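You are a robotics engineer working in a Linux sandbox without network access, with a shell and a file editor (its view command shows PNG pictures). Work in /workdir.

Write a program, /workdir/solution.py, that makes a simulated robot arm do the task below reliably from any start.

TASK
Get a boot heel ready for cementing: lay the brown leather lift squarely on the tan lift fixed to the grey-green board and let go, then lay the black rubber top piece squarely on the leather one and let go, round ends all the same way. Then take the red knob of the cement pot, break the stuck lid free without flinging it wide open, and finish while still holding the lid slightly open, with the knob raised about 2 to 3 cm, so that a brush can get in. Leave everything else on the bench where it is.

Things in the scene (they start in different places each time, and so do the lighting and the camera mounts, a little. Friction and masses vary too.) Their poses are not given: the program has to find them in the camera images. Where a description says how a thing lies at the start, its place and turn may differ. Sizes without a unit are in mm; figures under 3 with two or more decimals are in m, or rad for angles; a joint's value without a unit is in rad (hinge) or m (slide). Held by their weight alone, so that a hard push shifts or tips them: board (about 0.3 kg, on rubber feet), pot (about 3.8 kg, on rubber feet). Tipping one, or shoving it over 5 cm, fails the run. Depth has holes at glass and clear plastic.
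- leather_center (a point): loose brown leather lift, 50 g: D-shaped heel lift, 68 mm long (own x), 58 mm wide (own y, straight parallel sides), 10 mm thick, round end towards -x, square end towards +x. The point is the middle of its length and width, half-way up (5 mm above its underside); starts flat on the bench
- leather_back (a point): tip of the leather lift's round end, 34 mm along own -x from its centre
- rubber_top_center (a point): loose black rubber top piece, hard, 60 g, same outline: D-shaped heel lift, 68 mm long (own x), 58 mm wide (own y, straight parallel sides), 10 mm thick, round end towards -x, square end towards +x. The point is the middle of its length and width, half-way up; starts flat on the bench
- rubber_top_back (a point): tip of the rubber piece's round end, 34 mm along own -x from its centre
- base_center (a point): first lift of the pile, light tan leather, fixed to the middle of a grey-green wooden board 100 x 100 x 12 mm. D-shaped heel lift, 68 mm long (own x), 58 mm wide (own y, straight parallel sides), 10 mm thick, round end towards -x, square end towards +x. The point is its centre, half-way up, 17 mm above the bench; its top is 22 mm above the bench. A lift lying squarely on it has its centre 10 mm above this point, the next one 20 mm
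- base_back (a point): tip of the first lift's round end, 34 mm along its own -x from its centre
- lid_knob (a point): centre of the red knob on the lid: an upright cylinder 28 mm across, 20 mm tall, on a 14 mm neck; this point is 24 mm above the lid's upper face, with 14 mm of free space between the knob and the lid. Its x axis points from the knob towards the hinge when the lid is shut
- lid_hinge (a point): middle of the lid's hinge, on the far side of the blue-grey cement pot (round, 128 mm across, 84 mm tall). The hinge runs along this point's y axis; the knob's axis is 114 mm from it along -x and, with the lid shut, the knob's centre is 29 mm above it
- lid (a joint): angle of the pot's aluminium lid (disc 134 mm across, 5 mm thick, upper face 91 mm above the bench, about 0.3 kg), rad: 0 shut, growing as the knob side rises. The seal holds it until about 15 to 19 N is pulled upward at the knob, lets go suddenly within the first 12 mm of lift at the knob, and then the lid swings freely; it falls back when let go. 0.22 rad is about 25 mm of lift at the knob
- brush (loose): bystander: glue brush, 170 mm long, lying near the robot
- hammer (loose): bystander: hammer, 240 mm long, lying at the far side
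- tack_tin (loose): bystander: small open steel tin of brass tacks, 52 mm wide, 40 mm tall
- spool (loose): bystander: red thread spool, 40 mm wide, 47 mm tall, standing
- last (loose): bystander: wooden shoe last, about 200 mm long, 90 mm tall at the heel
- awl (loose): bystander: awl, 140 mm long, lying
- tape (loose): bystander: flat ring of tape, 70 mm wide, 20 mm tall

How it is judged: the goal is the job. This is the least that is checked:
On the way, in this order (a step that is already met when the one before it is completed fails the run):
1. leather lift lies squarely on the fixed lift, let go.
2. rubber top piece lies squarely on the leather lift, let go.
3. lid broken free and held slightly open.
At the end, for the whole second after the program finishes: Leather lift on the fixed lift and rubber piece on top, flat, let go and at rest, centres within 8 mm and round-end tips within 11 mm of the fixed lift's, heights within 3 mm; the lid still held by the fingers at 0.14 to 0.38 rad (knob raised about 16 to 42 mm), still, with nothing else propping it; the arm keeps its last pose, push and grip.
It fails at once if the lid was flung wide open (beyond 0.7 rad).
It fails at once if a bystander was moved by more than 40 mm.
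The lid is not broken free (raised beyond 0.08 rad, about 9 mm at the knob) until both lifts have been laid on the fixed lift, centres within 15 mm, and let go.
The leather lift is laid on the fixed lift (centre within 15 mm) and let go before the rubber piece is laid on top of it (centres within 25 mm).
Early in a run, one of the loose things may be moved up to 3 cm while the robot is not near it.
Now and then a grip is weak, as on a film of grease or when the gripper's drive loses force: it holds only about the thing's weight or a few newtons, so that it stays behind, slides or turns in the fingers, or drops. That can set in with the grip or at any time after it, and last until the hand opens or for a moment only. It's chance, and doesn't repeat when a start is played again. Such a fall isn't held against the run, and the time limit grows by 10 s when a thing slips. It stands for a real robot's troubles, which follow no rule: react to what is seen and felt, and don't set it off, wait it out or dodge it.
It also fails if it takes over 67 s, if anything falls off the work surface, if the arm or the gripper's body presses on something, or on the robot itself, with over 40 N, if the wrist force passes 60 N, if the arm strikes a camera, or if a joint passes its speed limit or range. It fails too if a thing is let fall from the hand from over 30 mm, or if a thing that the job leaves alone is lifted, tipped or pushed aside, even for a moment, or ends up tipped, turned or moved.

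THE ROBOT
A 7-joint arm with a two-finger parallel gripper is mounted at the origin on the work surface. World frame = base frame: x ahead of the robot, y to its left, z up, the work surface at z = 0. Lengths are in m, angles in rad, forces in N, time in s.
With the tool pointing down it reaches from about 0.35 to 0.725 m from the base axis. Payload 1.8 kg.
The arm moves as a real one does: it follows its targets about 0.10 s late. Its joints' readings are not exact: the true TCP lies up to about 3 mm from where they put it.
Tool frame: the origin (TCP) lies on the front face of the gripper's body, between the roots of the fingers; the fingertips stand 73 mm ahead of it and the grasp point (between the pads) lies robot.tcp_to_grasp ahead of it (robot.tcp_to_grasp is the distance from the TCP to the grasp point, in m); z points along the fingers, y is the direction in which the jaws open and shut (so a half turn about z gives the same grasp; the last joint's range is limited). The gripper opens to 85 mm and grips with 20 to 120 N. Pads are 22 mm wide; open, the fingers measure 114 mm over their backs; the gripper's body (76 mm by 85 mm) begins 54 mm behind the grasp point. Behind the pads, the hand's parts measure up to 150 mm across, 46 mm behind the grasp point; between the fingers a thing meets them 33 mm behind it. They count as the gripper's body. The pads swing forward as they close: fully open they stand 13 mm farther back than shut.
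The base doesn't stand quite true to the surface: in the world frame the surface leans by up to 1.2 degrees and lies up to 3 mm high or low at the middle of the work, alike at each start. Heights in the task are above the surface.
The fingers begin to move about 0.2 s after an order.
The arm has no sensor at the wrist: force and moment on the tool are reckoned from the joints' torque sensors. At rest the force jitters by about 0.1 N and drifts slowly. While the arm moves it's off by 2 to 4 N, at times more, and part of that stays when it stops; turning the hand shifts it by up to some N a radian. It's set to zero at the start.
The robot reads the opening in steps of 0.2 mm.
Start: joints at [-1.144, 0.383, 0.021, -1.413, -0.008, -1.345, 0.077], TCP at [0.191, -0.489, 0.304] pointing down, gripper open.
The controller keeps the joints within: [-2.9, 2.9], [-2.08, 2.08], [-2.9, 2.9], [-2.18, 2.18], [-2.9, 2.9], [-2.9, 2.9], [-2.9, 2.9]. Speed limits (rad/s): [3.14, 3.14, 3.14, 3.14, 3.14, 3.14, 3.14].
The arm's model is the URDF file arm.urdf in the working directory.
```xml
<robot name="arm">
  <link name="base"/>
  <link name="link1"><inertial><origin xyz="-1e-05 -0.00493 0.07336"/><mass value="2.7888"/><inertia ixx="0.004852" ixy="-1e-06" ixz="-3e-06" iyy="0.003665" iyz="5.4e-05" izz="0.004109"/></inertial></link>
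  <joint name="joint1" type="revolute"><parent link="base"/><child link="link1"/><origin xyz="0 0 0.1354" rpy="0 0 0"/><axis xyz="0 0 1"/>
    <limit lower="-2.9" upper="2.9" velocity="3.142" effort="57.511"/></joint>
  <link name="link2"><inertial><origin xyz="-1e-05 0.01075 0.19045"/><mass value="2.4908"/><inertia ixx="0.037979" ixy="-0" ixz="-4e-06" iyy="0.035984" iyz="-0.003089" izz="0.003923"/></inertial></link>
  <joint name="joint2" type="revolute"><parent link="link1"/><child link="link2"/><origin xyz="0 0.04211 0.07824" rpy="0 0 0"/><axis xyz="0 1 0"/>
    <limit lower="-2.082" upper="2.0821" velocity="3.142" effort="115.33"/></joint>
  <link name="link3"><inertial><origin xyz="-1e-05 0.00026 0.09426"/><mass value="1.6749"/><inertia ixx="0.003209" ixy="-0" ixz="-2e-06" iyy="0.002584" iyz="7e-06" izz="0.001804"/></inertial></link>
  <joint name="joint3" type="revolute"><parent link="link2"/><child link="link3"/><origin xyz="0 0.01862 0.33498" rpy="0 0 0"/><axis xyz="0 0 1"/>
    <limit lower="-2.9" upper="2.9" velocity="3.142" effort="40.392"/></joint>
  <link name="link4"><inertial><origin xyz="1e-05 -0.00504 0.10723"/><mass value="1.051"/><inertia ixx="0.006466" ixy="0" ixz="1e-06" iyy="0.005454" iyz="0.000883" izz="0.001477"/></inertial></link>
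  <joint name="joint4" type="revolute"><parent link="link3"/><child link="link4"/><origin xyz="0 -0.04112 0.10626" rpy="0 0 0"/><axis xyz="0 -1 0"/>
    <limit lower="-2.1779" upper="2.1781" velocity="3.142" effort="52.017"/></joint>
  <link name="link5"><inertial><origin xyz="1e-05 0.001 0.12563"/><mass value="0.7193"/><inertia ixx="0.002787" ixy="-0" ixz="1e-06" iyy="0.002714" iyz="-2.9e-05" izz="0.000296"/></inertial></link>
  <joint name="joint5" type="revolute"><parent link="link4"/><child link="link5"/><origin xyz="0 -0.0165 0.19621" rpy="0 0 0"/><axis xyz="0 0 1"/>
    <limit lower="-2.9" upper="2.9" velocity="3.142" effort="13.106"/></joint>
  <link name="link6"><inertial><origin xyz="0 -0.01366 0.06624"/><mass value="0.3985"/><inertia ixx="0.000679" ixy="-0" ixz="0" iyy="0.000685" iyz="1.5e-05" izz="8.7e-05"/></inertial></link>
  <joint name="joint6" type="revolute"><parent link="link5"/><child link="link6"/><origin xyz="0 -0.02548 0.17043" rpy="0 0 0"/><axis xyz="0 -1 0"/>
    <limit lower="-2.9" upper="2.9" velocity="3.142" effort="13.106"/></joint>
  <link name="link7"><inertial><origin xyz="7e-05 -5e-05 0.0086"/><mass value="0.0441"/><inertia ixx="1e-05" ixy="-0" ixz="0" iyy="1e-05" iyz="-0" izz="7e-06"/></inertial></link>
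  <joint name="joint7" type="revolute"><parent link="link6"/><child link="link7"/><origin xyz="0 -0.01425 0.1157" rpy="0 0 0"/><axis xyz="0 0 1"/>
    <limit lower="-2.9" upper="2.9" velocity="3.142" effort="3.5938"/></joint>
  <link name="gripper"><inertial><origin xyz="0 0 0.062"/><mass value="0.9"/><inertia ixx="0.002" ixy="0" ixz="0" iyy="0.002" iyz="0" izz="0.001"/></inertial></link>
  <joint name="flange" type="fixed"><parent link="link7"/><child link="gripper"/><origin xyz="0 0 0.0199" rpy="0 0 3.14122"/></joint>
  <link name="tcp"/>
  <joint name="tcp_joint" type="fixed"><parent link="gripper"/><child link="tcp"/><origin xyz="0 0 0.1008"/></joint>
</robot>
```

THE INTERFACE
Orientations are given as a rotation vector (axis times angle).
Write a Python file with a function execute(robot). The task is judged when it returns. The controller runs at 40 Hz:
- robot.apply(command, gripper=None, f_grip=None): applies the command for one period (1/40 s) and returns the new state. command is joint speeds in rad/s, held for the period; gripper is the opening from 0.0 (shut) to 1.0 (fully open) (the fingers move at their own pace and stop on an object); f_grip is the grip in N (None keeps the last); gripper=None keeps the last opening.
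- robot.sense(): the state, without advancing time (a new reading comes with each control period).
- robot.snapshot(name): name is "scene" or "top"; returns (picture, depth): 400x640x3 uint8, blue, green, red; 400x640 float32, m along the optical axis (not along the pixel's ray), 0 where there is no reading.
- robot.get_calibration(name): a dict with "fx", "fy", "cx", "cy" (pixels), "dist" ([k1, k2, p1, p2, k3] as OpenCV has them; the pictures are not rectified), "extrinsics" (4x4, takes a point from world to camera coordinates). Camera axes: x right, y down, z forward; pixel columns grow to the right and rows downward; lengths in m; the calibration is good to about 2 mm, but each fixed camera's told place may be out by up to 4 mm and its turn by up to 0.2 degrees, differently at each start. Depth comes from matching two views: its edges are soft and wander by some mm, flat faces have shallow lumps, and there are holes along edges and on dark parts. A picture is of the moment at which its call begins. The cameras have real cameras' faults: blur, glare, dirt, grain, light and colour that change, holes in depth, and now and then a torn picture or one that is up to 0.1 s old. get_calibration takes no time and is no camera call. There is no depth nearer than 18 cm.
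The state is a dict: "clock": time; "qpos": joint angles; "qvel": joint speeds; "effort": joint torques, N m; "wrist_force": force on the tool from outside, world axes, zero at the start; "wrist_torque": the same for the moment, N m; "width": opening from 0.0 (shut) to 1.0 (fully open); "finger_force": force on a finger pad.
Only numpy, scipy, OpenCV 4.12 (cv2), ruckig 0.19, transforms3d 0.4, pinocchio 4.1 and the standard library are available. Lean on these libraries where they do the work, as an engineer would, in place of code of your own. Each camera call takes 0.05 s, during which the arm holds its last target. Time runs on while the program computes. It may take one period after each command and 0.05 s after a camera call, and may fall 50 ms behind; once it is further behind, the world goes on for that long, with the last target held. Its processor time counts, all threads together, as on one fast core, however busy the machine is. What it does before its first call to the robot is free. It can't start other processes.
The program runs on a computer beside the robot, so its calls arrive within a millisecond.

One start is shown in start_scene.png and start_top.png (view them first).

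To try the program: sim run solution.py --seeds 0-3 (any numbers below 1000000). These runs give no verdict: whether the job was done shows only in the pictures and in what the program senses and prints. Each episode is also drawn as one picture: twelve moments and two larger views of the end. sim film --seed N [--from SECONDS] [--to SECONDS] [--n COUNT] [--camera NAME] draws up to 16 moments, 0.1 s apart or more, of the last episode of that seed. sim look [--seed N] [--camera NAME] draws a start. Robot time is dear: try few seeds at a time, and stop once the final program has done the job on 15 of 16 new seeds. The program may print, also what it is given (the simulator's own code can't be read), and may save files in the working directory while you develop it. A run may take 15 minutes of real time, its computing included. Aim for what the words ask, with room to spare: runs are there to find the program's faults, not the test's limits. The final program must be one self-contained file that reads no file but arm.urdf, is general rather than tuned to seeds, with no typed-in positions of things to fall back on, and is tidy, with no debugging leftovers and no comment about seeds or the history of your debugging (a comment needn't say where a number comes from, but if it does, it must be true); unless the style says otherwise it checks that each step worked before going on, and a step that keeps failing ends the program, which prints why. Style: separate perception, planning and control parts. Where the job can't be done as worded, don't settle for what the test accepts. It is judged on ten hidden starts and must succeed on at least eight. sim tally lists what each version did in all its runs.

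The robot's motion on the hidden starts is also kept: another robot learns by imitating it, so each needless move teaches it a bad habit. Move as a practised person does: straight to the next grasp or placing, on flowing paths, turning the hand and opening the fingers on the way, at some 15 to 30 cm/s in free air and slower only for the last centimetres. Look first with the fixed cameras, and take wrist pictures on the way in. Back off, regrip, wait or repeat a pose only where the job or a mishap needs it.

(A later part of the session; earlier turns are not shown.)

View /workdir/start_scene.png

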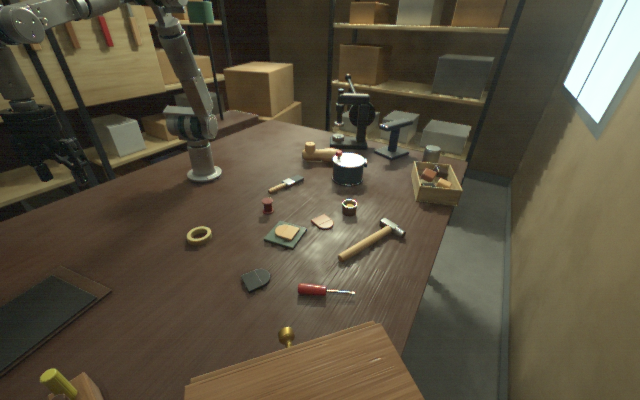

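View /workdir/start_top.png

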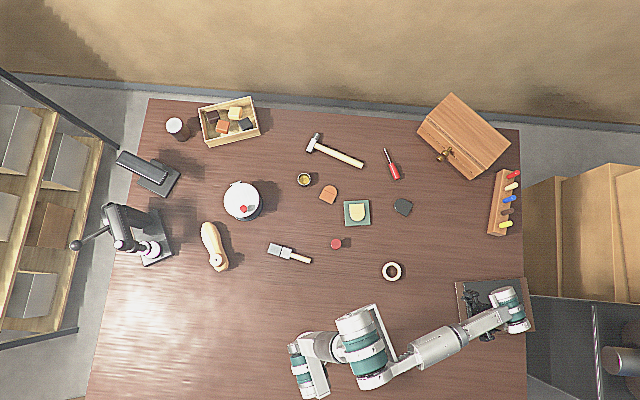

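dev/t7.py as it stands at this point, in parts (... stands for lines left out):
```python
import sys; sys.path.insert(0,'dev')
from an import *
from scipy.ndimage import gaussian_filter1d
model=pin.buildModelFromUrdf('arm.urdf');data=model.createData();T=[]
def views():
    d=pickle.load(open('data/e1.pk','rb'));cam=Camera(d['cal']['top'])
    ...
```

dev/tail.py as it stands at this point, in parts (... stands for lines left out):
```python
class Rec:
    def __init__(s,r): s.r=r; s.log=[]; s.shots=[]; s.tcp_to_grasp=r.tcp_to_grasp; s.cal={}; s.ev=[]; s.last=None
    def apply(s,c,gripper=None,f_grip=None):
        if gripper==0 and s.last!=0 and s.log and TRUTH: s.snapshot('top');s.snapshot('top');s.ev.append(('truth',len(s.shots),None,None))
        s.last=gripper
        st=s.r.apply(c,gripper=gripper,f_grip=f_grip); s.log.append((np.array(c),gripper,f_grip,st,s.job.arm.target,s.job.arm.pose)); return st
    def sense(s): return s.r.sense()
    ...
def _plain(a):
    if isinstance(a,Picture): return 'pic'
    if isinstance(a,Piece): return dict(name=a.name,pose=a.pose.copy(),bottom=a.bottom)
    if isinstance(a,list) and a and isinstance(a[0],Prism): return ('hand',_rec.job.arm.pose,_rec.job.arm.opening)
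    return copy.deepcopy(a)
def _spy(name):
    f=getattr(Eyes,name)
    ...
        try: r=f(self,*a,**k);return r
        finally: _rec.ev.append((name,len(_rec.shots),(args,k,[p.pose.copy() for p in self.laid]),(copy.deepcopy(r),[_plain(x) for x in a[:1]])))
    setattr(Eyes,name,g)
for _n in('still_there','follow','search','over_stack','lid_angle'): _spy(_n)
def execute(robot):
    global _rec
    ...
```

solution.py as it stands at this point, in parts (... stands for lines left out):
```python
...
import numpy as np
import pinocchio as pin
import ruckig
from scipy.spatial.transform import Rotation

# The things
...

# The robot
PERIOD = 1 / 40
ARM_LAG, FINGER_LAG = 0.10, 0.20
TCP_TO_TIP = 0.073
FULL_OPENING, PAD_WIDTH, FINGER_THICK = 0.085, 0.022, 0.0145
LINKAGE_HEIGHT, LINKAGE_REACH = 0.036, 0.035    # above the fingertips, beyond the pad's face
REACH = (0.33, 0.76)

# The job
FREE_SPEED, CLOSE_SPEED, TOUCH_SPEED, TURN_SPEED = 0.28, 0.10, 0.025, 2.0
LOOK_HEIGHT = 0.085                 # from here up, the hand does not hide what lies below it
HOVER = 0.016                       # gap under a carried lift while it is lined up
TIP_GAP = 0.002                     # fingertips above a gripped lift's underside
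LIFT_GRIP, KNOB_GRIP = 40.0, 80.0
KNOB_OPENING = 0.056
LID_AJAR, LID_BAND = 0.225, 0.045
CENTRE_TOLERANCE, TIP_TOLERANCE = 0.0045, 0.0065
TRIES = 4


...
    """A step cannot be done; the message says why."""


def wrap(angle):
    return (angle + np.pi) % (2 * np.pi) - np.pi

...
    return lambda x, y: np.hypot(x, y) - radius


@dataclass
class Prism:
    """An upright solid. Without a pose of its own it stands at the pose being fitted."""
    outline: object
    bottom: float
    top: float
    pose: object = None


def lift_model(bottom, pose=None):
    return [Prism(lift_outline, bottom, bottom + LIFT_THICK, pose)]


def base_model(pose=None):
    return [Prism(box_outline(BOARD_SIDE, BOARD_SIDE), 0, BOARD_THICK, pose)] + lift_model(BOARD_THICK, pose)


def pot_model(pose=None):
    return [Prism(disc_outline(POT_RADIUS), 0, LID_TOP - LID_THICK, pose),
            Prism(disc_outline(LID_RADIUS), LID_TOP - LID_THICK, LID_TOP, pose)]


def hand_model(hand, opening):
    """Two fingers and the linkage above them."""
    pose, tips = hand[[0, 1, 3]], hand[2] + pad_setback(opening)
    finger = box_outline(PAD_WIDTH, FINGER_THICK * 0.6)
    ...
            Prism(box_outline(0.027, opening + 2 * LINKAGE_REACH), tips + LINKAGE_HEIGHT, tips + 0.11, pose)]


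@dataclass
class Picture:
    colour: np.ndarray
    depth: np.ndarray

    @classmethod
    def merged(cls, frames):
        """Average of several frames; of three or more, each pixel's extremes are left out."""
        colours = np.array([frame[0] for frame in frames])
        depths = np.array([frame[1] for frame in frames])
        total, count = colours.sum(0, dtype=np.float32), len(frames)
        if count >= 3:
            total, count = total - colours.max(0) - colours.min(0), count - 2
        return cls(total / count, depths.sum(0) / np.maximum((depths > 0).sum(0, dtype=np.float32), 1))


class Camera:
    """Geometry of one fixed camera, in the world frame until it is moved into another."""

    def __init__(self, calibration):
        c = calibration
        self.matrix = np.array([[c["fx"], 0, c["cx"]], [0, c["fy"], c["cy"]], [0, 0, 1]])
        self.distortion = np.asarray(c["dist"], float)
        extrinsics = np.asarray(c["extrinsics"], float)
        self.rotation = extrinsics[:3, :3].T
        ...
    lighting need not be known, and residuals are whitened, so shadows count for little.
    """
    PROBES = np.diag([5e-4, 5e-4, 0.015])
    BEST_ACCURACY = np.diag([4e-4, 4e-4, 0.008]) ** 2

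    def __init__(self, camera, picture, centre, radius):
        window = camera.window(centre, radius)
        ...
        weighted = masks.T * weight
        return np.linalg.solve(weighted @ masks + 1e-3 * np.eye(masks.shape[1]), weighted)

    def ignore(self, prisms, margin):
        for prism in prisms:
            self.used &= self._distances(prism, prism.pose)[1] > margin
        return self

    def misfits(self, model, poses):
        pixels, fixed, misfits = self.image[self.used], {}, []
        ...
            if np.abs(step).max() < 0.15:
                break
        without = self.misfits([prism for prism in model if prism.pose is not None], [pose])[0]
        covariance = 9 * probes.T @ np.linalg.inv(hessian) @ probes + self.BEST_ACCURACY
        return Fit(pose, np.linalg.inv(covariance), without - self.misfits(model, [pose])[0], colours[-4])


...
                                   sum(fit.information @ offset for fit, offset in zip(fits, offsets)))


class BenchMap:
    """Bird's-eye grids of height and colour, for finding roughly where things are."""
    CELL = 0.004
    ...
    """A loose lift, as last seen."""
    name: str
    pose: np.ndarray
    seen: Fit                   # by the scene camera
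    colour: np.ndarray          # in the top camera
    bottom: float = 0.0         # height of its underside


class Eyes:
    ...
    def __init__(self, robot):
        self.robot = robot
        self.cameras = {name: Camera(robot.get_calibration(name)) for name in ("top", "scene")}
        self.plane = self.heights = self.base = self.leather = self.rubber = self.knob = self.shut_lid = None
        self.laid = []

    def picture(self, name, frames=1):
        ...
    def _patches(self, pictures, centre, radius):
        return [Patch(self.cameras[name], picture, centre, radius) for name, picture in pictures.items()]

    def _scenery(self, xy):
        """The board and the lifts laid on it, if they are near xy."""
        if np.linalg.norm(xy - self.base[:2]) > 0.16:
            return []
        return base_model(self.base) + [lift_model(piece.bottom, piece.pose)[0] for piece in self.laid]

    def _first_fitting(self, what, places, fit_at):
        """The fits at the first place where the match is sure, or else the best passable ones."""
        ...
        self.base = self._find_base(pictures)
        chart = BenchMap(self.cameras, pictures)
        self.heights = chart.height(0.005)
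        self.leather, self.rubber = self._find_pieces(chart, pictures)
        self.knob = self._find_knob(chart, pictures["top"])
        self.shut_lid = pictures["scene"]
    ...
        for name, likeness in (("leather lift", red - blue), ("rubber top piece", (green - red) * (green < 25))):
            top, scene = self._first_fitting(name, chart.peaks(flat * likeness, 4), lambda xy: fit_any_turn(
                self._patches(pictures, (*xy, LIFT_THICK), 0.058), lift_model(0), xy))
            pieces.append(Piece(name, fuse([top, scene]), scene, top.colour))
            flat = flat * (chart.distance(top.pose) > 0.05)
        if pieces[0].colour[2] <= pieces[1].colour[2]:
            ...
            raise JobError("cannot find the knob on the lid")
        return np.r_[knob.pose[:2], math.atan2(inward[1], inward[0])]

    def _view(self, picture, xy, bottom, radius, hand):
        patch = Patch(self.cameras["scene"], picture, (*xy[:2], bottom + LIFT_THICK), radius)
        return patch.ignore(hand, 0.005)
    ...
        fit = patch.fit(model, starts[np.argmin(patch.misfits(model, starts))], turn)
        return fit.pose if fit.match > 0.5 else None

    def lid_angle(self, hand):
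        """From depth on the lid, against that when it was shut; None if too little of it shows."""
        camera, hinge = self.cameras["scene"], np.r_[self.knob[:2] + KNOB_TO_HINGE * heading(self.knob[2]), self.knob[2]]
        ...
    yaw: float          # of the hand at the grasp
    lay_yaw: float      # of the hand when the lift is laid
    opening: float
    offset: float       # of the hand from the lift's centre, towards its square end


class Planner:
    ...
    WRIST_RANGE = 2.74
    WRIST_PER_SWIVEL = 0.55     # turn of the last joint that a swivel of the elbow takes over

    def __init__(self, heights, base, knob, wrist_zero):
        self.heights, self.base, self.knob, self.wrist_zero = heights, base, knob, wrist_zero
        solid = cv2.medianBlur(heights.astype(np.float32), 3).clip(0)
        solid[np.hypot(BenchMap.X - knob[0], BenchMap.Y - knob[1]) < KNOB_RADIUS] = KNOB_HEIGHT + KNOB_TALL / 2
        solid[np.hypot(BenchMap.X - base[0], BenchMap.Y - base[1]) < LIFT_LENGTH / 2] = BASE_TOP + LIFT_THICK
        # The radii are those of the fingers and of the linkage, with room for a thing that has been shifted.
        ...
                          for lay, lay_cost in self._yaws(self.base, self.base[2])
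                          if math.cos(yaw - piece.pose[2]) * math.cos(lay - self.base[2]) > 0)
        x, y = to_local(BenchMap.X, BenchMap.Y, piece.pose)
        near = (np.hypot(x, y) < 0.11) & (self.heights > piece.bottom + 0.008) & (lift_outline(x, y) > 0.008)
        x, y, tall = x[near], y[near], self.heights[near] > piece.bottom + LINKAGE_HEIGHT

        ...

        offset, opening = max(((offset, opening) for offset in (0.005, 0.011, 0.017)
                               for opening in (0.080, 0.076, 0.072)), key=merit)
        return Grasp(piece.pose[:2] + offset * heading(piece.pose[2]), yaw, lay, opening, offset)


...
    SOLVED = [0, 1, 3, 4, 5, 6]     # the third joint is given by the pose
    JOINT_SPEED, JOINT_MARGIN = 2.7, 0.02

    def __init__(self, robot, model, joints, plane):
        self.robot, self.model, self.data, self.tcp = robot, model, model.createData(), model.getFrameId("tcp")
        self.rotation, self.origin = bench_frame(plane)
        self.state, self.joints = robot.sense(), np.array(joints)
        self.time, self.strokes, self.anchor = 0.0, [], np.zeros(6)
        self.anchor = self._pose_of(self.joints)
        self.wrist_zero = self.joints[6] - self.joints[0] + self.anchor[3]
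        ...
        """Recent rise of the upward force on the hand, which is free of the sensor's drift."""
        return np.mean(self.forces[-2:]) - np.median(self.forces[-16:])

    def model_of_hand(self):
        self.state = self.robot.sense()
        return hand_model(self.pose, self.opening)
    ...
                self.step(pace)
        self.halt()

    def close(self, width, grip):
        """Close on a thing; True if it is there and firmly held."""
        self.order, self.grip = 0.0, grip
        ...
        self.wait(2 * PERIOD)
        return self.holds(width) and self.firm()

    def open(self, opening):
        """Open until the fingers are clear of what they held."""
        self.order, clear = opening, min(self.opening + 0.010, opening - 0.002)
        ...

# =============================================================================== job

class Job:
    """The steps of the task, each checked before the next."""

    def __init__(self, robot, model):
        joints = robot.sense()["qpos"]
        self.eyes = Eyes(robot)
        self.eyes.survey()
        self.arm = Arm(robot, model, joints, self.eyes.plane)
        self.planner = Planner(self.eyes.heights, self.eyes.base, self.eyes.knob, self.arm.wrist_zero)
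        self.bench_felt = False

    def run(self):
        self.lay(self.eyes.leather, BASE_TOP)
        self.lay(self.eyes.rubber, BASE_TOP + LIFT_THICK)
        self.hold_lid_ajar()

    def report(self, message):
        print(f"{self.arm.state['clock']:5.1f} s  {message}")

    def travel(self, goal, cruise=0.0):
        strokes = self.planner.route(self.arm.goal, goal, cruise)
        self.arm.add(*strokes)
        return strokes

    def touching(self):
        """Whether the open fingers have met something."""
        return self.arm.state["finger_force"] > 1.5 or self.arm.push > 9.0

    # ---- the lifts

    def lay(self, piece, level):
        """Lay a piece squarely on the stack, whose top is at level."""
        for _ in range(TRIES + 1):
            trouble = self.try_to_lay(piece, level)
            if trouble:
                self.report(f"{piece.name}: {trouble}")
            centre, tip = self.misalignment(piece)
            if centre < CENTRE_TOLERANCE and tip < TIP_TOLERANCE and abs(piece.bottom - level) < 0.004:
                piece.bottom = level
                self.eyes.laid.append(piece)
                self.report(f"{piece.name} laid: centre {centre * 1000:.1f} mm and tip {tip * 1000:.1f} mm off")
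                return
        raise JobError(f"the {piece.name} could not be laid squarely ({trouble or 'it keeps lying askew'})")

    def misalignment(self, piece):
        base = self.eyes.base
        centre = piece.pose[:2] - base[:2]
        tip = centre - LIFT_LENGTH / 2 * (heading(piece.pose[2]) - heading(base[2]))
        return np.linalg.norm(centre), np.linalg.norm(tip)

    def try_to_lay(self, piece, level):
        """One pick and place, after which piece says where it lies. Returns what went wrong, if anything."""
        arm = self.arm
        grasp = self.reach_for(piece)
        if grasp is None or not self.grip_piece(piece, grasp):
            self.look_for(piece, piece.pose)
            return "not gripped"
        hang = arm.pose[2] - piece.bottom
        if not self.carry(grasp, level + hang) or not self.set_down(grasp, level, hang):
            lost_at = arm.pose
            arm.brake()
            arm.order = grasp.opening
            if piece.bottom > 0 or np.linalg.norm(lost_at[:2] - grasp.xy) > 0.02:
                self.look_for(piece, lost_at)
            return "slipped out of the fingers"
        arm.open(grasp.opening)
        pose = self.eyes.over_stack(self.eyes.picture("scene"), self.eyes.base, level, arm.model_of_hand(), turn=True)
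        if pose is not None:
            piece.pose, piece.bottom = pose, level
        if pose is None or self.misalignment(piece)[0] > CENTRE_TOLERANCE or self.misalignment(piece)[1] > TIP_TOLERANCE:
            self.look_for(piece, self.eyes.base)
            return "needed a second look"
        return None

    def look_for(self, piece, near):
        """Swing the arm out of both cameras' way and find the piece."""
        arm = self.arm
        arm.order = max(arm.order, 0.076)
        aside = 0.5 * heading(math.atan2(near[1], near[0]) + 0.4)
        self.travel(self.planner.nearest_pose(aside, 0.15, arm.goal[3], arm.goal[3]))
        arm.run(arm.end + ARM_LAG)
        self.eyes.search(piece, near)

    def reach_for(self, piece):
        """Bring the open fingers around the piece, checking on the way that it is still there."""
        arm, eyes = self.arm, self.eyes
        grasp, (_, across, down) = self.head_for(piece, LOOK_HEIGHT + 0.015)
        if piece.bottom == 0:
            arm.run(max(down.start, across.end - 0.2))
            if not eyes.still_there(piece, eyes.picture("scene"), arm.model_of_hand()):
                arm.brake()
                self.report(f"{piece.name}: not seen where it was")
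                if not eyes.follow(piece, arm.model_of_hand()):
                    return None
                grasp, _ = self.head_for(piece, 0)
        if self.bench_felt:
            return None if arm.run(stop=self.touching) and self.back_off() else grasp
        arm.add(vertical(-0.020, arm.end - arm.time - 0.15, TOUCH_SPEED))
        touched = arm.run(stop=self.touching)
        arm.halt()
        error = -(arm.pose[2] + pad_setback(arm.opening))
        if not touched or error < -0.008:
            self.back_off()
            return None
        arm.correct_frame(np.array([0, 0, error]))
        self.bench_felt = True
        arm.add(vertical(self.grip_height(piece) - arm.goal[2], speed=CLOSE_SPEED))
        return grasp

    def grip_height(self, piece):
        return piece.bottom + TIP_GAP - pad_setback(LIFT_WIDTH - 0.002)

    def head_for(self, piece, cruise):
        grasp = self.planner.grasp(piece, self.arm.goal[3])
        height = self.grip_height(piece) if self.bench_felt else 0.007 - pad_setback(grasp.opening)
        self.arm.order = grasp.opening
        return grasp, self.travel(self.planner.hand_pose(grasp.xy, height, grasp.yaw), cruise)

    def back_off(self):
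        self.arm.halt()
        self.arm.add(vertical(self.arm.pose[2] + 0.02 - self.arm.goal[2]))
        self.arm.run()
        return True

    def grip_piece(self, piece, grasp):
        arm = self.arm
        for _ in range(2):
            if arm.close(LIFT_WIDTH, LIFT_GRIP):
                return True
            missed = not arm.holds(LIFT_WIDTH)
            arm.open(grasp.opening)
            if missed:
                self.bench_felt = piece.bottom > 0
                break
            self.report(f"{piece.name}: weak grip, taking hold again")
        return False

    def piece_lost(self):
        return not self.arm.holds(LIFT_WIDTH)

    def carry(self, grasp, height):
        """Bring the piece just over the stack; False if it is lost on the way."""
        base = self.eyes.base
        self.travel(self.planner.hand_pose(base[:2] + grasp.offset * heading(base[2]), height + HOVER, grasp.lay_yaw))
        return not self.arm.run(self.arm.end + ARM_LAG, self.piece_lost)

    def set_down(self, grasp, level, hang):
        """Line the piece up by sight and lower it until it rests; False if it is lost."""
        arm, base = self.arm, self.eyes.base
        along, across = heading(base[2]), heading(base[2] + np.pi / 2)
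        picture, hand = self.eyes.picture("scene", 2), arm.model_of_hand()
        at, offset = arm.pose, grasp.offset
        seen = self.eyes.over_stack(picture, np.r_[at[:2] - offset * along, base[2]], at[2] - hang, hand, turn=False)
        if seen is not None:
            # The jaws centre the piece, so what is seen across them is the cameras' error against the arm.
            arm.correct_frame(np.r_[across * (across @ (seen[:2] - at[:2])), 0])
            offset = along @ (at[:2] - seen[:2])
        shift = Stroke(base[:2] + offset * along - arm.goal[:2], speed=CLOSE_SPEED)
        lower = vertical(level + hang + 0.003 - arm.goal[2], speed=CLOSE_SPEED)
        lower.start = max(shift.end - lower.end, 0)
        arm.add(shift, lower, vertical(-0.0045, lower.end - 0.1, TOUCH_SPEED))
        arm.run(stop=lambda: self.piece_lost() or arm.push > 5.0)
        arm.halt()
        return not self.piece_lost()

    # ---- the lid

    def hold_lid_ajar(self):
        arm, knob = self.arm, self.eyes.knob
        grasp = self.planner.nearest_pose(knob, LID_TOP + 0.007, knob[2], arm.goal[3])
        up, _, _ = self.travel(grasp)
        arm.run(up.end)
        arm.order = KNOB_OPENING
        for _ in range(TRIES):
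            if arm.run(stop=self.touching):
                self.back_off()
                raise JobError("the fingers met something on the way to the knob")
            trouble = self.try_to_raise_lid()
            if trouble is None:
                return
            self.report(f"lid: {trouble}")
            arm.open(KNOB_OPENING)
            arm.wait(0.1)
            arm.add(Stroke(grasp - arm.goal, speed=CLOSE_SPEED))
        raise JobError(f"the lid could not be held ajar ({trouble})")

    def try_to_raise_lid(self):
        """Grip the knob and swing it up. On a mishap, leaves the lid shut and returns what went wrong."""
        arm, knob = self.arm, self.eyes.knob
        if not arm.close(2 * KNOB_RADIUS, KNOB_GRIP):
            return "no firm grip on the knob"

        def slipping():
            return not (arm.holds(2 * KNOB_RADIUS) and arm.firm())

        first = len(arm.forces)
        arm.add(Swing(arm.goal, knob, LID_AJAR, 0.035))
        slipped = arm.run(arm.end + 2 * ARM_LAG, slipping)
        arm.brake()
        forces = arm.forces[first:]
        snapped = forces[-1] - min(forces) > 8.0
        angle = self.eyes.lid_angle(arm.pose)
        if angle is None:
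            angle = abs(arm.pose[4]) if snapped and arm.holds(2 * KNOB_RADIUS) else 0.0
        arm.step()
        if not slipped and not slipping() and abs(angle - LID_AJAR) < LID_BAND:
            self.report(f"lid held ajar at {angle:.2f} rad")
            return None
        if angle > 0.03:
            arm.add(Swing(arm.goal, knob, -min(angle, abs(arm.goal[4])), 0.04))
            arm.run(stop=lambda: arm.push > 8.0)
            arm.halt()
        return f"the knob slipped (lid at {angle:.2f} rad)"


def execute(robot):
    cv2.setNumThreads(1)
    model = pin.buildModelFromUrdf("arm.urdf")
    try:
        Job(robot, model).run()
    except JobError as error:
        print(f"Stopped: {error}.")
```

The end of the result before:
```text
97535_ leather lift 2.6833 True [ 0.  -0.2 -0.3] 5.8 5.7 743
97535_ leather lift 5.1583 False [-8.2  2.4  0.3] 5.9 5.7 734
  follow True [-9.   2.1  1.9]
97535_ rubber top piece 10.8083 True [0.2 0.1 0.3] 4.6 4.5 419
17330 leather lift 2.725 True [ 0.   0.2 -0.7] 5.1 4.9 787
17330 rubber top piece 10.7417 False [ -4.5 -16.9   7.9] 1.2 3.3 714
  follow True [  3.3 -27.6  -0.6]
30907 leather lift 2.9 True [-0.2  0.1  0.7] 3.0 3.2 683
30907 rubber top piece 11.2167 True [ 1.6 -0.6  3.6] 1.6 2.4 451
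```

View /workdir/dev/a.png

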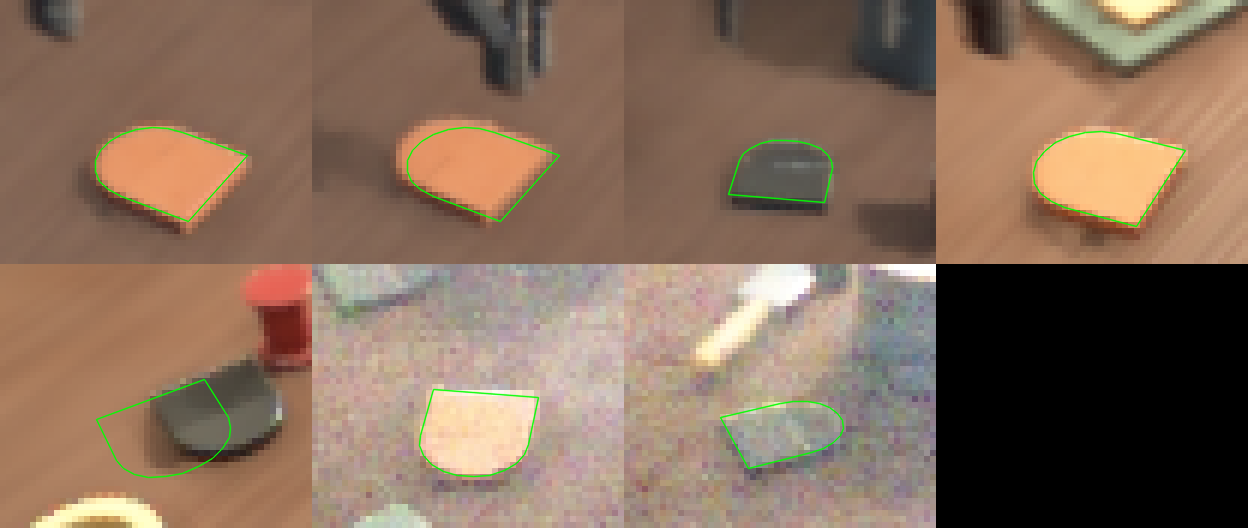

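```bash
cd /workdir; python3 - <<'E'
s=open('solution.py').read()
def rep(a,b):
    global s
    assert s.count(a)==1,(s.count(a),a)
    s=s.replace(a,b)
def between(a,b,new):
    global s
    i=s.index(a);j=s.index(b,i) if b else len(s);s=s[:i]+new+s[j:]
rep("from scipy.spatial","from scipy.ndimage import gaussian_filter1d\nfrom scipy.spatial")
rep("ARM_LAG, FINGER_LAG = 0.10, 0.20\n","ARM_LAG = 0.10\nSTART_JOINTS = np.array([-1.144, 0.383, 0.021, -1.413, -0.008, -1.345, 0.077])\n")
rep("REACH = (0.33, 0.76)\n",'''REACH = (0.33, 0.76)
# Round parts of the wrist whose outlines the top camera sees: the joint whose axis they surround,
# their extent along it, their radius, and the colour (blue, green, red) that sets them off from wood.
PALE, TEAL = (0.8, 0.7, -0.7), (0.5, 0.5, -1.0)
WRIST_DRUMS = [(6, 0.056, 0.071, 0.028, PALE), (6, 0.035, 0.048, 0.026, TEAL),
               (6, 0.006, 0.016, 0.0274, TEAL), (6, -0.020, -0.010, 0.0278, PALE)]
FOREARM_TUBE = [(5, start, start + 0.018, 0.029, PALE) for start in (-0.072, -0.054, -0.036, -0.018)]
''')
rep("HOVER = 0.016                       # gap under a carried lift while it is lined up\n","")
rep("LID_AJAR, LID_BAND = 0.225, 0.045","LID_AJAR, LID_BAND = 0.225, 0.04")
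rep("CENTRE_TOLERANCE, TIP_TOLERANCE = 0.0045, 0.0065\nTRIES = 4","CENTRE_TOLERANCE, TIP_TOLERANCE = 0.005, 0.007\nTRIES = 5")
rep('''def wrap(angle):''','''class Mishap(Exception):
    """A try at a step went wrong, and the step can be tried again."""


def wrap(angle):''')
between("def hand_model(","@dataclass\nclass Picture",'''@dataclass
class Posture:
    """Where the arm is, by its own readings."""
    hand: np.ndarray
    opening: float
    joints: dict                # joint number: (origin, axis)

    def solids(self):
        """Prisms that cover the fingers, their linkage, the gripper's body and the arm's links."""
        pose, tips = self.hand[[0, 1, 3]], self.hand[2] + pad_setback(self.opening)
        finger, middle = box_outline(PAD_WIDTH, FINGER_THICK), (self.opening + FINGER_THICK) / 2
        solids = [Prism(lambda x, y: finger(x, np.abs(y) - middle), tips, tips + 0.045, pose),
                  Prism(box_outline(0.030, self.opening + 2 * LINKAGE_REACH), tips + LINKAGE_HEIGHT, tips + 0.11, pose),
                  Prism(disc_outline(0.038), tips + 0.11, tips + 0.17, pose)]
        at, (wrist, wrist_axis) = {number: joint[0] for number, joint in self.joints.items()}, self.joints[6]
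        for one, other, radius in ((at[2], at[3], 0.075), (at[3], at[4], 0.075), (at[4], at[5], 0.033),
                                   (at[5], wrist + 0.025 * wrist_axis, 0.028),
                                   (wrist - 0.01 * wrist_axis, wrist + 0.055 * wrist_axis, 0.032)):
            for x, y, z in np.linspace(one, other, 2 + int(np.linalg.norm(other - one) / radius)):
                solids.append(Prism(disc_outline(radius), z, z, (x, y, 0)))
        return solids


''')
rep("    BEST_ACCURACY = np.diag([4e-4, 4e-4, 0.008]) ** 2\n","")
rep('''        covariance = 9 * probes.T @ np.linalg.inv(hessian) @ probes + self.BEST_ACCURACY
''','''        bias = 0.0004 + 0.0008 * self.lean      # an oblique view turns errors of height into errors of place
        covariance = 9 * probes.T @ np.linalg.inv(hessian) @ probes + np.diag([bias, bias, 0.008]) ** 2
''')
rep('''    def ignore(self, prisms, margin):
        for prism in prisms:
            self.used &= self._distances(prism, prism.pose)[1] > margin
        return self
''','''    def ignore(self, prisms, margin=0.005):
        for prism in prisms:
            self.used &= self._distances(prism, prism.pose)[1] > margin
        return self

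    def share_in_view(self, prism, pose):
        return self.used[self._distances(prism, pose)[0] < 0].mean()
''')
rep('''class BenchMap:''','''def wrist_error(camera, picture, posture):
    """How far (x, y) the wrist is seen from where the arm's readings put it; None if it is not made out."""
    across = np.arange(-0.016, 0.0161, 0.0005)
    shifts = np.dstack(np.meshgrid(*[np.arange(-0.011, 0.0111, 0.00025)] * 2)).reshape(-1, 2)

    def votes(part, side):
        """How well each shift puts one side of a round part on an edge, from 0 to 1."""
        joint, start, stop, radius, tint = part
        origin, axis = posture.joints[joint]
        line = origin + np.linspace(start, stop, 8)[:, None] * axis
        normal = np.cross(line[4] - camera.position, axis)
        normal *= (side or np.sign(normal[:2] @ origin[:2])) / np.linalg.norm(normal)
        pixels = camera.project(line[:, None] + (radius + across)[:, None] * normal).reshape(8, -1, 2)
        profile = cv2.remap(picture.colour, np.float32(pixels), None, cv2.INTER_CUBIC).mean(0) @ tint
        edge = np.maximum(-gaussian_filter1d(profile, 3, order=1), 0)
        return np.interp(shifts @ normal[:2], across, edge / (edge.max() + 0.3))

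    far_side = np.mean([votes(drum, 0) for drum in WRIST_DRUMS], 0)
    flanks = np.mean([votes(tube, side) for tube in FOREARM_TUBE for side in (1, -1)], 0)
    best = np.argmax(far_side + flanks - (shifts ** 2).sum(1) / 0.025 ** 2)
    return shifts[best] if min(far_side[best], flanks[best]) > 0.35 else None


class BenchMap:''')
rep('''    seen: Fit                   # by the scene camera
    colour: np.ndarray          # in the top camera
    bottom: float = 0.0         # height of its underside
''','''    seen: dict                  # camera name: Fit
    colour: np.ndarray          # in the top camera, at the start
    bottom: float = 0.0         # height of its underside

    def move(self, change):
        self.pose = self.pose + change
        for fit in self.seen.values():
            fit.pose = fit.pose + change
''')
rep("self.plane = self.heights = self.base = self.leather = self.rubber = self.knob = self.shut_lid = None\n        self.laid = []","self.plane = self.heights = self.base = self.knob = self.shut_lid = None\n        self.pieces, self.laid = [], []")
rep('''    def _scenery(self, xy):
        """The board and the lifts laid on it, if they are near xy."""
        if np.linalg.norm(xy - self.base[:2]) > 0.16:
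            return []
        return base_model(self.base) + [lift_model(piece.bottom, piece.pose)[0] for piece in self.laid]
''','''    def _scenery(self, xy, below):
        """The board and the lifts on it, if they are near xy and no higher than below."""
        if np.linalg.norm(xy[:2] - self.base[:2]) > 0.14:
            return []
        stack = base_model(self.base) + [lift_model(piece.bottom, piece.pose)[0] for piece in self.laid]
        return [prism for prism in stack if prism.top <= max(below, BOARD_THICK) + 0.005]
''')
rep("self.leather, self.rubber = self._find_pieces","self.pieces = self._find_pieces")
rep("Piece(name, fuse([top, scene]), scene, top.colour)",'Piece(name, fuse([top, scene]), {"top": top, "scene": scene}, top.colour)')
between("    def _view(self","    def lid_angle",'''    def _view(self, name, picture, xy, bottom, posture):
        return Patch(self.cameras[name], picture, (*xy[:2], bottom + LIFT_THICK), 0.058).ignore(posture.solids())

    def has_moved(self, piece, name, picture, posture):
        """Whether a camera has a fair view of a piece's place on the bench and does not see it lying as before."""
        patch, before = self._view(name, picture, piece.pose, 0, posture), piece.seen[name]
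        if patch.share_in_view(lift_model(0)[0], before.pose) < (0.95 if name == "top" else 0.5):
            return False
        fit = patch.fit(self._scenery(piece.pose, 0) + lift_model(0), before.pose, rounds=5)
        return (fit.match < 0.3 * before.match or np.linalg.norm(fit.pose[:2] - before.pose[:2]) > 0.003
                or abs(fit.pose[2] - before.pose[2]) > 0.14)

    def follow(self, piece, name, picture, posture):
        """Find a piece that has shifted a little on the bench; False if it is not seen for sure."""
        chart, before = BenchMap(self.cameras, {name: picture}), piece.seen[name]
        score = np.linalg.norm(chart.contrast(), axis=2) * (chart.distance(piece.pose) < 0.042)
        found = []
        for xy in [piece.pose[:2], *chart.peaks(score * bell(chart.height(0.022), LIFT_THICK, 0.007), 2)]:
            patch = self._view(name, picture, xy, 0, posture)
            fit, = fit_any_turn([patch], lift_model(0), xy)
            if patch.share_in_view(lift_model(0)[0], fit.pose) > 0.85:
                found.append(fit)
        fit = max(found, key=lambda fit: fit.match, default=None)
        if fit is None or fit.match < max(0.5 * before.match, self.LEAST):
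            return False
        piece.move(np.r_[fit.pose[:2] - before.pose[:2], wrap(fit.pose[2] - before.pose[2])])
        return True

    def search(self, piece, near):
        """Find a piece lying at any height within some way of near, with the arm out of view."""
        pictures = self.pictures()
        chart = BenchMap(self.cameras, pictures)
        height = chart.height(0.018)
        unlike = np.linalg.norm(chart.mean(chart.colour, 0.022) - piece.colour, axis=2)
        score = bell(chart.distance(near), 0, 0.15) * ((height > 0.004) & (height < 0.06)) / (20 + unlike)

        def fit_at(xy):
            bottom = self._resting_height(xy, height.flat[chart.distance(xy).argmin()])
            patches = self._patches(pictures, (*xy, bottom + LIFT_THICK), 0.058)
            fits = fit_any_turn(patches[:1 if bottom else 2], self._scenery(xy, 0) + lift_model(bottom), xy)
            return fits[0].match / (1 + (np.linalg.norm(fits[0].colour - piece.colour) / 50) ** 2), fits, bottom

        match, fits, bottom = max(map(fit_at, chart.peaks(score, 3)), key=lambda found: found[0], default=(0, [], 0))
        if match < 0.3:
            raise JobError(f"cannot find the {piece.name} again")
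        piece.pose, piece.bottom = fits[0].pose, bottom
        piece.seen = {} if bottom else dict(zip(pictures, fits))

    def _resting_height(self, xy, top):
        """Of the underside of a lift at xy whose top is seen at about that height."""
        if np.linalg.norm(xy - self.base[:2]) < 0.024:
            return BASE_TOP + LIFT_THICK * len(self.laid)
        off_board = box_outline(BOARD_SIDE, BOARD_SIDE)(*to_local(*xy, self.base)) > LIFT_WIDTH / 2
        return 0.0 if top < LIFT_THICK + (0.008 if off_board else 0.003) else float(top) - LIFT_THICK

    def on_stack(self, piece, picture, posture):
        """Pose of the topmost laid piece, seen from above; None if the arm hides it."""
        patch = self._view("top", picture, self.base, piece.bottom, posture)
        model = self._scenery(self.base, 0) + lift_model(piece.bottom)
        if patch.share_in_view(model[-1], self.base) < 0.7:
            return None
        starts = [self.base + (*(slide * heading(self.base[2])), 0) for slide in np.arange(-4, 5) * 0.005]
        return patch.fit(model, starts[np.argmin(patch.misfits(model, starts))]).pose

''')
# planner
rep('''    def __init__(self, heights, base, knob, wrist_zero):
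        self.heights, self.base, self.knob, self.wrist_zero = heights, base, knob, wrist_zero
        solid = cv2.medianBlur(heights.astype(np.float32), 3).clip(0)
''','''    def __init__(self, heights, pieces, base, knob, wrist_zero):
        self.heights, self.base, self.wrist_zero = cv2.medianBlur(heights.astype(np.float32), 3), base, wrist_zero
        for piece in pieces:
            self.heights[lift_outline(*to_local(BenchMap.X, BenchMap.Y, piece.pose)) < 0.010] = 0
        solid = self.heights.clip(LIFT_THICK)
''')
rep(" & (lift_outline(x, y) > 0.008)","")
rep("    offset: float       # of the hand from the lift's centre, towards its square end\n","")
rep("yaw, lay, opening, offset)","yaw, lay, opening)")
# arm
rep("def __init__(self, robot, model, joints, plane):","def __init__(self, robot, model, plane):")
rep("        self.state, self.joints = robot.sense(), np.array(joints)\n",'''        self.state = robot.sense()
        # Speeds add to the controller's target, from which friction keeps the readings a little apart.
        at_start = np.abs(self.state["qpos"] - START_JOINTS).max() < 0.015
        self.joints = np.array(START_JOINTS if at_start else self.state["qpos"])
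''')
between("    def model_of_hand","    def holds",'''    def posture(self):
        self.state = self.robot.sense()
        hand, frames = self.pose, {number: self.data.oMi[number] for number in range(2, 7)}
        return Posture(hand, self.opening, {
            number: (self.rotation.T @ (frame.translation - self.origin),
                     self.rotation.T @ frame.rotation[:, 2 if number % 2 else 1]) for number, frame in frames.items()})

''')
between("    def close(self","    def open(self",'''    def grasped(self, width):
        """Let the closing fingers finish; True if a thing of that width is firmly held."""
        self.wait(0.6, lambda: self.opening < width - 0.007 or (self.holds(width) and self.firm()))
        self.step()
        return self.holds(width) and self.firm()

''')
between("class Job:",None,'''class Job:
    """The steps of the task, each checked before the next."""

    def __init__(self, robot, model):
        self.eyes = eyes = Eyes(robot)
        eyes.survey()
        self.arm = Arm(robot, model, eyes.plane)
        self.planner = Planner(eyes.heights, eyes.pieces, eyes.base, eyes.knob, self.arm.wrist_zero)
        self.bench_felt = False

    def run(self):
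        """Work through the steps. A mishap repeats its step, or the one before if that proves undone."""
        pieces, laid = self.eyes.pieces, self.eyes.laid
        names, failures = [piece.name for piece in pieces] + ["lid"], [0, 0, 0]
        while True:
            try:
                if len(laid) == len(pieces):
                    return self.hold_lid_ajar()
                self.lay(pieces[len(laid)])
            except Mishap as mishap:
                step = len(laid)
                self.report(f"{names[step]}: {mishap}")
                failures[step] += 1
                if failures[step] == TRIES:
                    raise JobError(f"{TRIES} tries at the {names[step]} failed, the last because {mishap}")

    def report(self, message):
        print(f"{self.arm.state['clock']:5.1f} s  {message}")

    def travel(self, goal, cruise=0.0):
        strokes = self.planner.route(self.arm.goal, goal, cruise)
        self.arm.add(*strokes)
        return strokes

    def touching(self):
        """Whether the open fingers have met something."""
        return self.arm.state["finger_force"] > 1.5 or self.arm.push > 9.0

    def close_fingers(self, grip):
        """Order the fingers shut and, while they close, take a picture from above."""
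        arm = self.arm
        arm.order, arm.grip = 0.0, grip
        arm.run(max(arm.end, arm.time + ARM_LAG) + 2 * PERIOD)
        return self.eyes.picture("top", 3), arm.posture()

    def look_for(self, piece, near):
        """Swing the arm out of both cameras' way and find the piece."""
        arm = self.arm
        aside = 0.5 * heading(math.atan2(near[1], near[0]) + 0.4)
        self.travel(self.planner.nearest_pose(aside, 0.15, arm.goal[3], arm.goal[3]))
        arm.run(arm.end + ARM_LAG)
        self.eyes.search(piece, near)

    # ---- the lifts

    def misalignment(self, pose):
        """Distances of a lift's centre and round tip from those of the fixed lift."""
        base = self.eyes.base
        centre = pose[:2] - base[:2]
        tip = centre - LIFT_LENGTH / 2 * (heading(pose[2]) - heading(base[2]))
        return np.linalg.norm(centre), np.linalg.norm(tip)

    def square(self, pose):
        centre, tip = self.misalignment(pose)
        return centre < CENTRE_TOLERANCE and tip < TIP_TOLERANCE

    def check_stack(self, picture, posture, opening):
        """Look at the piece laid last. If it lies askew, let go of what is being gripped and go back to it."""
        eyes = self.eyes
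        piece = eyes.laid[-1]
        pose = eyes.on_stack(piece, picture, posture)
        if pose is None:
            self.report(f"{piece.name}: hidden by the arm")
        elif self.square(pose):
            piece.pose = pose
            self.report("{} laid: centre {:.1f} mm and tip {:.1f} mm off".format(
                piece.name, *np.multiply(self.misalignment(pose), 1000)))
        else:
            self.arm.open(opening)
            eyes.laid.pop()
            self.look_for(piece, eyes.base)
            raise Mishap("it lies askew")

    def lay(self, piece):
        """Pick a piece up and lay it on the stack."""
        arm, eyes = self.arm, self.eyes
        level = BASE_TOP + LIFT_THICK * len(eyes.laid)
        if not (piece.bottom == level and self.square(piece.pose)):
            grasp = self.reach_for(piece)
            self.grip(piece, grasp)
            self.carry(piece, grasp, level)
            arm.open(grasp.opening)
            piece.pose, piece.bottom, piece.seen = eyes.base.copy(), level, {}
        eyes.laid.append(piece)

    def grip_height(self, piece):
        return piece.bottom + TIP_GAP - pad_setback(LIFT_WIDTH - 0.002)

    def head_for(self, piece, cruise):
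        """Set off for a piece. Until the bench's height has been felt, the way ends just over it."""
        grasp = self.planner.grasp(piece, self.arm.goal[3])
        height = self.grip_height(piece) if self.bench_felt else piece.bottom + 0.007 - pad_setback(grasp.opening)
        self.arm.order = grasp.opening
        return grasp, self.travel(self.planner.hand_pose(grasp.xy, height, grasp.yaw), cruise)

    def reach_for(self, piece):
        """Bring the open fingers around the piece, checking on the way that it is still there."""
        arm, eyes = self.arm, self.eyes
        grasp, (_, across, down) = self.head_for(piece, LOOK_HEIGHT if piece.seen else 0)
        if piece.seen:
            arm.run(max(down.start, across.end - 0.2))
            if eyes.has_moved(piece, "scene", eyes.picture("scene"), arm.posture()):
                arm.brake()
                self.report(f"{piece.name}: has shifted")
                if not eyes.follow(piece, "scene", eyes.picture("scene", 3), arm.posture()):
                    self.look_for(piece, piece.pose)
                grasp, _ = self.head_for(piece, 0)
        if not self.bench_felt:
            arm.add(vertical(-0.018, arm.end - arm.time - 0.12, TOUCH_SPEED))
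        if arm.run(stop=self.touching):
            self.settle_after_touch(piece)
        return grasp

    def settle_after_touch(self, piece):
        """The open fingers have met something: take the bench's height from it, and rise so that they can close."""
        arm = self.arm
        arm.halt()
        tips = arm.pose[2] + pad_setback(arm.opening)
        if tips > piece.bottom + 0.008:
            arm.add(vertical(arm.pose[2] + 0.02 - arm.goal[2]))
            arm.run()
            self.look_for(piece, piece.pose)
            raise Mishap("the fingers met something on the way down")
        if piece.bottom == 0 and not self.bench_felt:
            arm.correct_frame(np.array([0, 0, -tips]))
            self.bench_felt, tips = True, 0.0
        arm.add(vertical(tips - piece.bottom + self.grip_height(piece) - arm.goal[2], speed=CLOSE_SPEED))

    def grip(self, piece, grasp):
        """Close on the piece. The picture taken meanwhile ties the arm to the camera and checks the other piece."""
        arm, eyes = self.arm, self.eyes
        picture, posture = self.close_fingers(LIFT_GRIP)
        error = wrist_error(eyes.cameras["top"], picture, posture)
        if error is not None:
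            arm.correct_frame(np.r_[error, 0])
        if eyes.laid:
            self.check_stack(picture, posture, grasp.opening)
        for other in eyes.pieces:
            if other is not piece and other.seen and eyes.has_moved(other, "top", picture, posture):
                eyes.follow(other, "top", picture, posture)
        firm = arm.grasped(LIFT_WIDTH)
        if not firm and arm.holds(LIFT_WIDTH):
            self.report(f"{piece.name}: weak grip, taking hold again")
            arm.open(grasp.opening)
            arm.order = 0.0
            arm.wait(3 * ARM_LAG)
            firm = arm.grasped(LIFT_WIDTH)
        if not firm:
            arm.open(grasp.opening)
            self.bench_felt = piece.bottom > 0
            self.look_for(piece, piece.pose)
            raise Mishap("the fingers found no firm grip")

    def carry(self, piece, grasp, level):
        """Take the gripped piece to the stack and lower it until it rests."""
        arm, base = self.arm, self.eyes.base
        start = arm.pose
        offset, resting = heading(piece.pose[2]) @ (start[:2] - piece.pose[:2]), start[2] - piece.bottom + level
        self.travel(self.planner.hand_pose(base[:2] + offset * heading(base[2]), resting + 0.006, grasp.lay_yaw))
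        arm.add(vertical(-0.009, arm.end - arm.time - 0.12, TOUCH_SPEED))

        def lost():
            return not arm.holds(LIFT_WIDTH)

        def rests():
            return arm.time > arm.end - 0.6 and arm.push > (4.0 if arm.pose[2] < resting + 0.003 else 8.0)

        arm.run(stop=lambda: lost() or rests())
        if lost():
            lost_at, arm.order = arm.pose, grasp.opening
            arm.brake()
            if not piece.seen or np.linalg.norm(lost_at[:2] - start[:2]) > 0.02:
                self.look_for(piece, lost_at)
            raise Mishap("it slipped out of the fingers")
        arm.halt()

    # ---- the lid

    def hold_lid_ajar(self):
        """Grip the knob and swing it up about the hinge. After a mishap the lid is shut and the fingers open."""
        arm, eyes = self.arm, self.eyes
        self.reach_for_knob()
        self.check_stack(*self.close_fingers(KNOB_GRIP), KNOB_OPENING)
        if not arm.grasped(2 * KNOB_RADIUS):
            arm.open(KNOB_OPENING)
            raise Mishap("the fingers found no firm grip on the knob")
        first = len(arm.forces)
        angle = self.swing_lid(LID_AJAR, first)
        if self.knob_held() and LID_BAND <= abs(LID_AJAR - angle) < 0.11:
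            self.report(f"lid: at {angle:.2f} rad, trimming")
            angle = self.swing_lid(LID_AJAR - angle, first)
        if self.knob_held() and abs(LID_AJAR - angle) < LID_BAND:
            return self.report(f"lid held ajar at {angle:.2f} rad")
        if angle > 0.03:
            arm.add(Swing(arm.goal, eyes.knob, -min(angle, abs(arm.goal[4])), 0.04))
            arm.run(stop=lambda: arm.push > 8.0)
            arm.halt()
        arm.open(KNOB_OPENING)
        raise Mishap(f"the knob slipped (lid at {angle:.2f} rad)")

    def reach_for_knob(self):
        arm, knob = self.arm, self.eyes.knob
        grasp = self.planner.nearest_pose(knob, LID_TOP + 0.007, knob[2], arm.goal[3])
        if np.linalg.norm((grasp - arm.goal)[:2]) < 0.02:
            arm.add(Stroke(grasp - arm.goal, speed=CLOSE_SPEED))
        else:
            up, _, _ = self.travel(grasp)
            arm.run(up.end)
        arm.order = KNOB_OPENING
        if arm.run(stop=self.touching):
            arm.halt()
            arm.add(vertical(arm.pose[2] + 0.02 - arm.goal[2]))
            arm.run()
            raise JobError("the fingers met something on the way to the knob")

    def knob_held(self):
        return self.arm.holds(2 * KNOB_RADIUS) and self.arm.firm()

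    def swing_lid(self, turn, first_force):
        """Swing the gripped knob and return the lid's angle: as seen, or else as the seal's snap vouches for."""
        arm = self.arm
        arm.add(Swing(arm.goal, self.eyes.knob, turn, 0.035))
        arm.run(arm.end + 2 * ARM_LAG, lambda: not self.knob_held())
        arm.brake()
        angle = self.eyes.lid_angle(arm.pose)
        arm.step()
        if angle is None:
            snapped = arm.forces[-1] - min(arm.forces[first_force:]) > 7.0
            angle = abs(arm.pose[4]) if snapped and arm.holds(2 * KNOB_RADIUS) else 0.0
        return angle


def execute(robot):
    cv2.setNumThreads(1)
    model = pin.buildModelFromUrdf("arm.urdf")
    try:
        Job(robot, model).run()
    except JobError as error:
        print(f"Stopped: {error}.")
''')
open('solution.py','w').write(s)
s=open('dev/tail.py').read()
rep("        if gripper==0 and s.last!=0 and s.log and TRUTH: s.snapshot('top');s.snapshot('top');s.ev.append(('truth',len(s.shots),None,None))\n","")
rep("    if isinstance(a,list) and a and isinstance(a[0],Prism): return ('hand',_rec.job.arm.pose,_rec.job.arm.opening)\n","    if isinstance(a,Posture): return dict(hand=a.hand,opening=a.opening,joints=a.joints)\n    if isinstance(a,Camera): return 'cam'\n")
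rep("('still_there','follow','search','over_stack','lid_angle'): _spy(_n)","""('has_moved','follow','search','on_stack','lid_angle'): _spy(_n)
_we=wrist_error
def wrist_error(c,p,po):
    r=_we(c,p,po);_rec.ev.append(('wrist',len(_rec.shots),_plain(po),r));return r""")
open('dev/tail.py','w').write(s)
E
cat > dev/go.sh <<'E'
cd /workdir; cat solution.py dev/tail.py $2 > dev/run.py && sim run dev/run.py --seeds $1 | grep -v drawn | sed 's/peaks (forces smoothed over 0.04 s; joint_speed as a share of its limit)/peaks/' | grep -v "printed:"
E
mkdir -p data/old; mv data/r[0-9]* data/old/; sh dev/go.sh 0-3
```

```text
seed 0: ran (29.67 s, 0.53 s of it while the program computed)
  peaks: {'wrist_N': 42.65, 'joint_speed': 0.78}
      9.7 s  leather lift laid: centre 2.0 mm and tip 2.1 mm off
     10.7 s  rubber top piece: it slipped out of the fingers
     11.4 s  rubber top piece: has shifted
     15.6 s  leather lift laid: centre 2.0 mm and tip 2.1 mm off
     15.9 s  rubber top piece: it slipped out of the fingers
     18.0 s  rubber top piece: the fingers met something on the way down
     20.6 s  leather lift laid: centre 2.1 mm and tip 2.3 mm off
     25.7 s  rubber top piece laid: centre 4.1 mm and tip 3.9 mm off
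     27.0 s  lid held ajar at 0.21 rad
    saved r30907_25329
seed 1: ran (19.91 s, 0.33 s of it while the program computed)
  peaks: {'wrist_N': 12.57, 'joint_speed': 0.73}
      5.0 s  leather lift: it slipped out of the fingers
      5.5 s  leather lift: has shifted
     11.2 s  leather lift laid: centre 1.7 mm and tip 1.7 mm off
     15.9 s  rubber top piece laid: centre 3.8 mm and tip 4.0 mm off
     17.3 s  lid held ajar at 0.20 rad
    saved r97535_25330
seed 2: ran (28.64 s, 0.52 s of it while the program computed)
  peaks: {'wrist_N': 15.98, 'joint_speed': 0.56}
      8.0 s  rubber top piece: has shifted
      9.4 s  leather lift laid: centre 2.2 mm and tip 1.8 mm off
     16.2 s  rubber top piece: it lies askew
     19.9 s  leather lift: hidden by the arm
     24.6 s  rubber top piece laid: centre 2.3 mm and tip 2.9 mm off
     26.0 s  lid held ajar at 0.24 rad
    saved r17330_25333
seed 3: ran (21.63 s, 0.33 s of it while the program computed)
  peaks: {'wrist_N': 17.18, 'joint_speed': 0.58}
      8.7 s  leather lift laid: centre 4.8 mm and tip 4.8 mm off
     13.9 s  rubber top piece laid: centre 0.5 mm and tip 0.3 mm off
     15.3 s  lid: at 0.18 rad, trimming
     17.1 s  lid: the knob slipped (lid at 0.29 rad)
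     17.5 s  rubber top piece laid: centre 0.3 mm and tip 0.2 mm off
     18.9 s  lid held ajar at 0.23 rad
    saved r20401_25334
4 run
```

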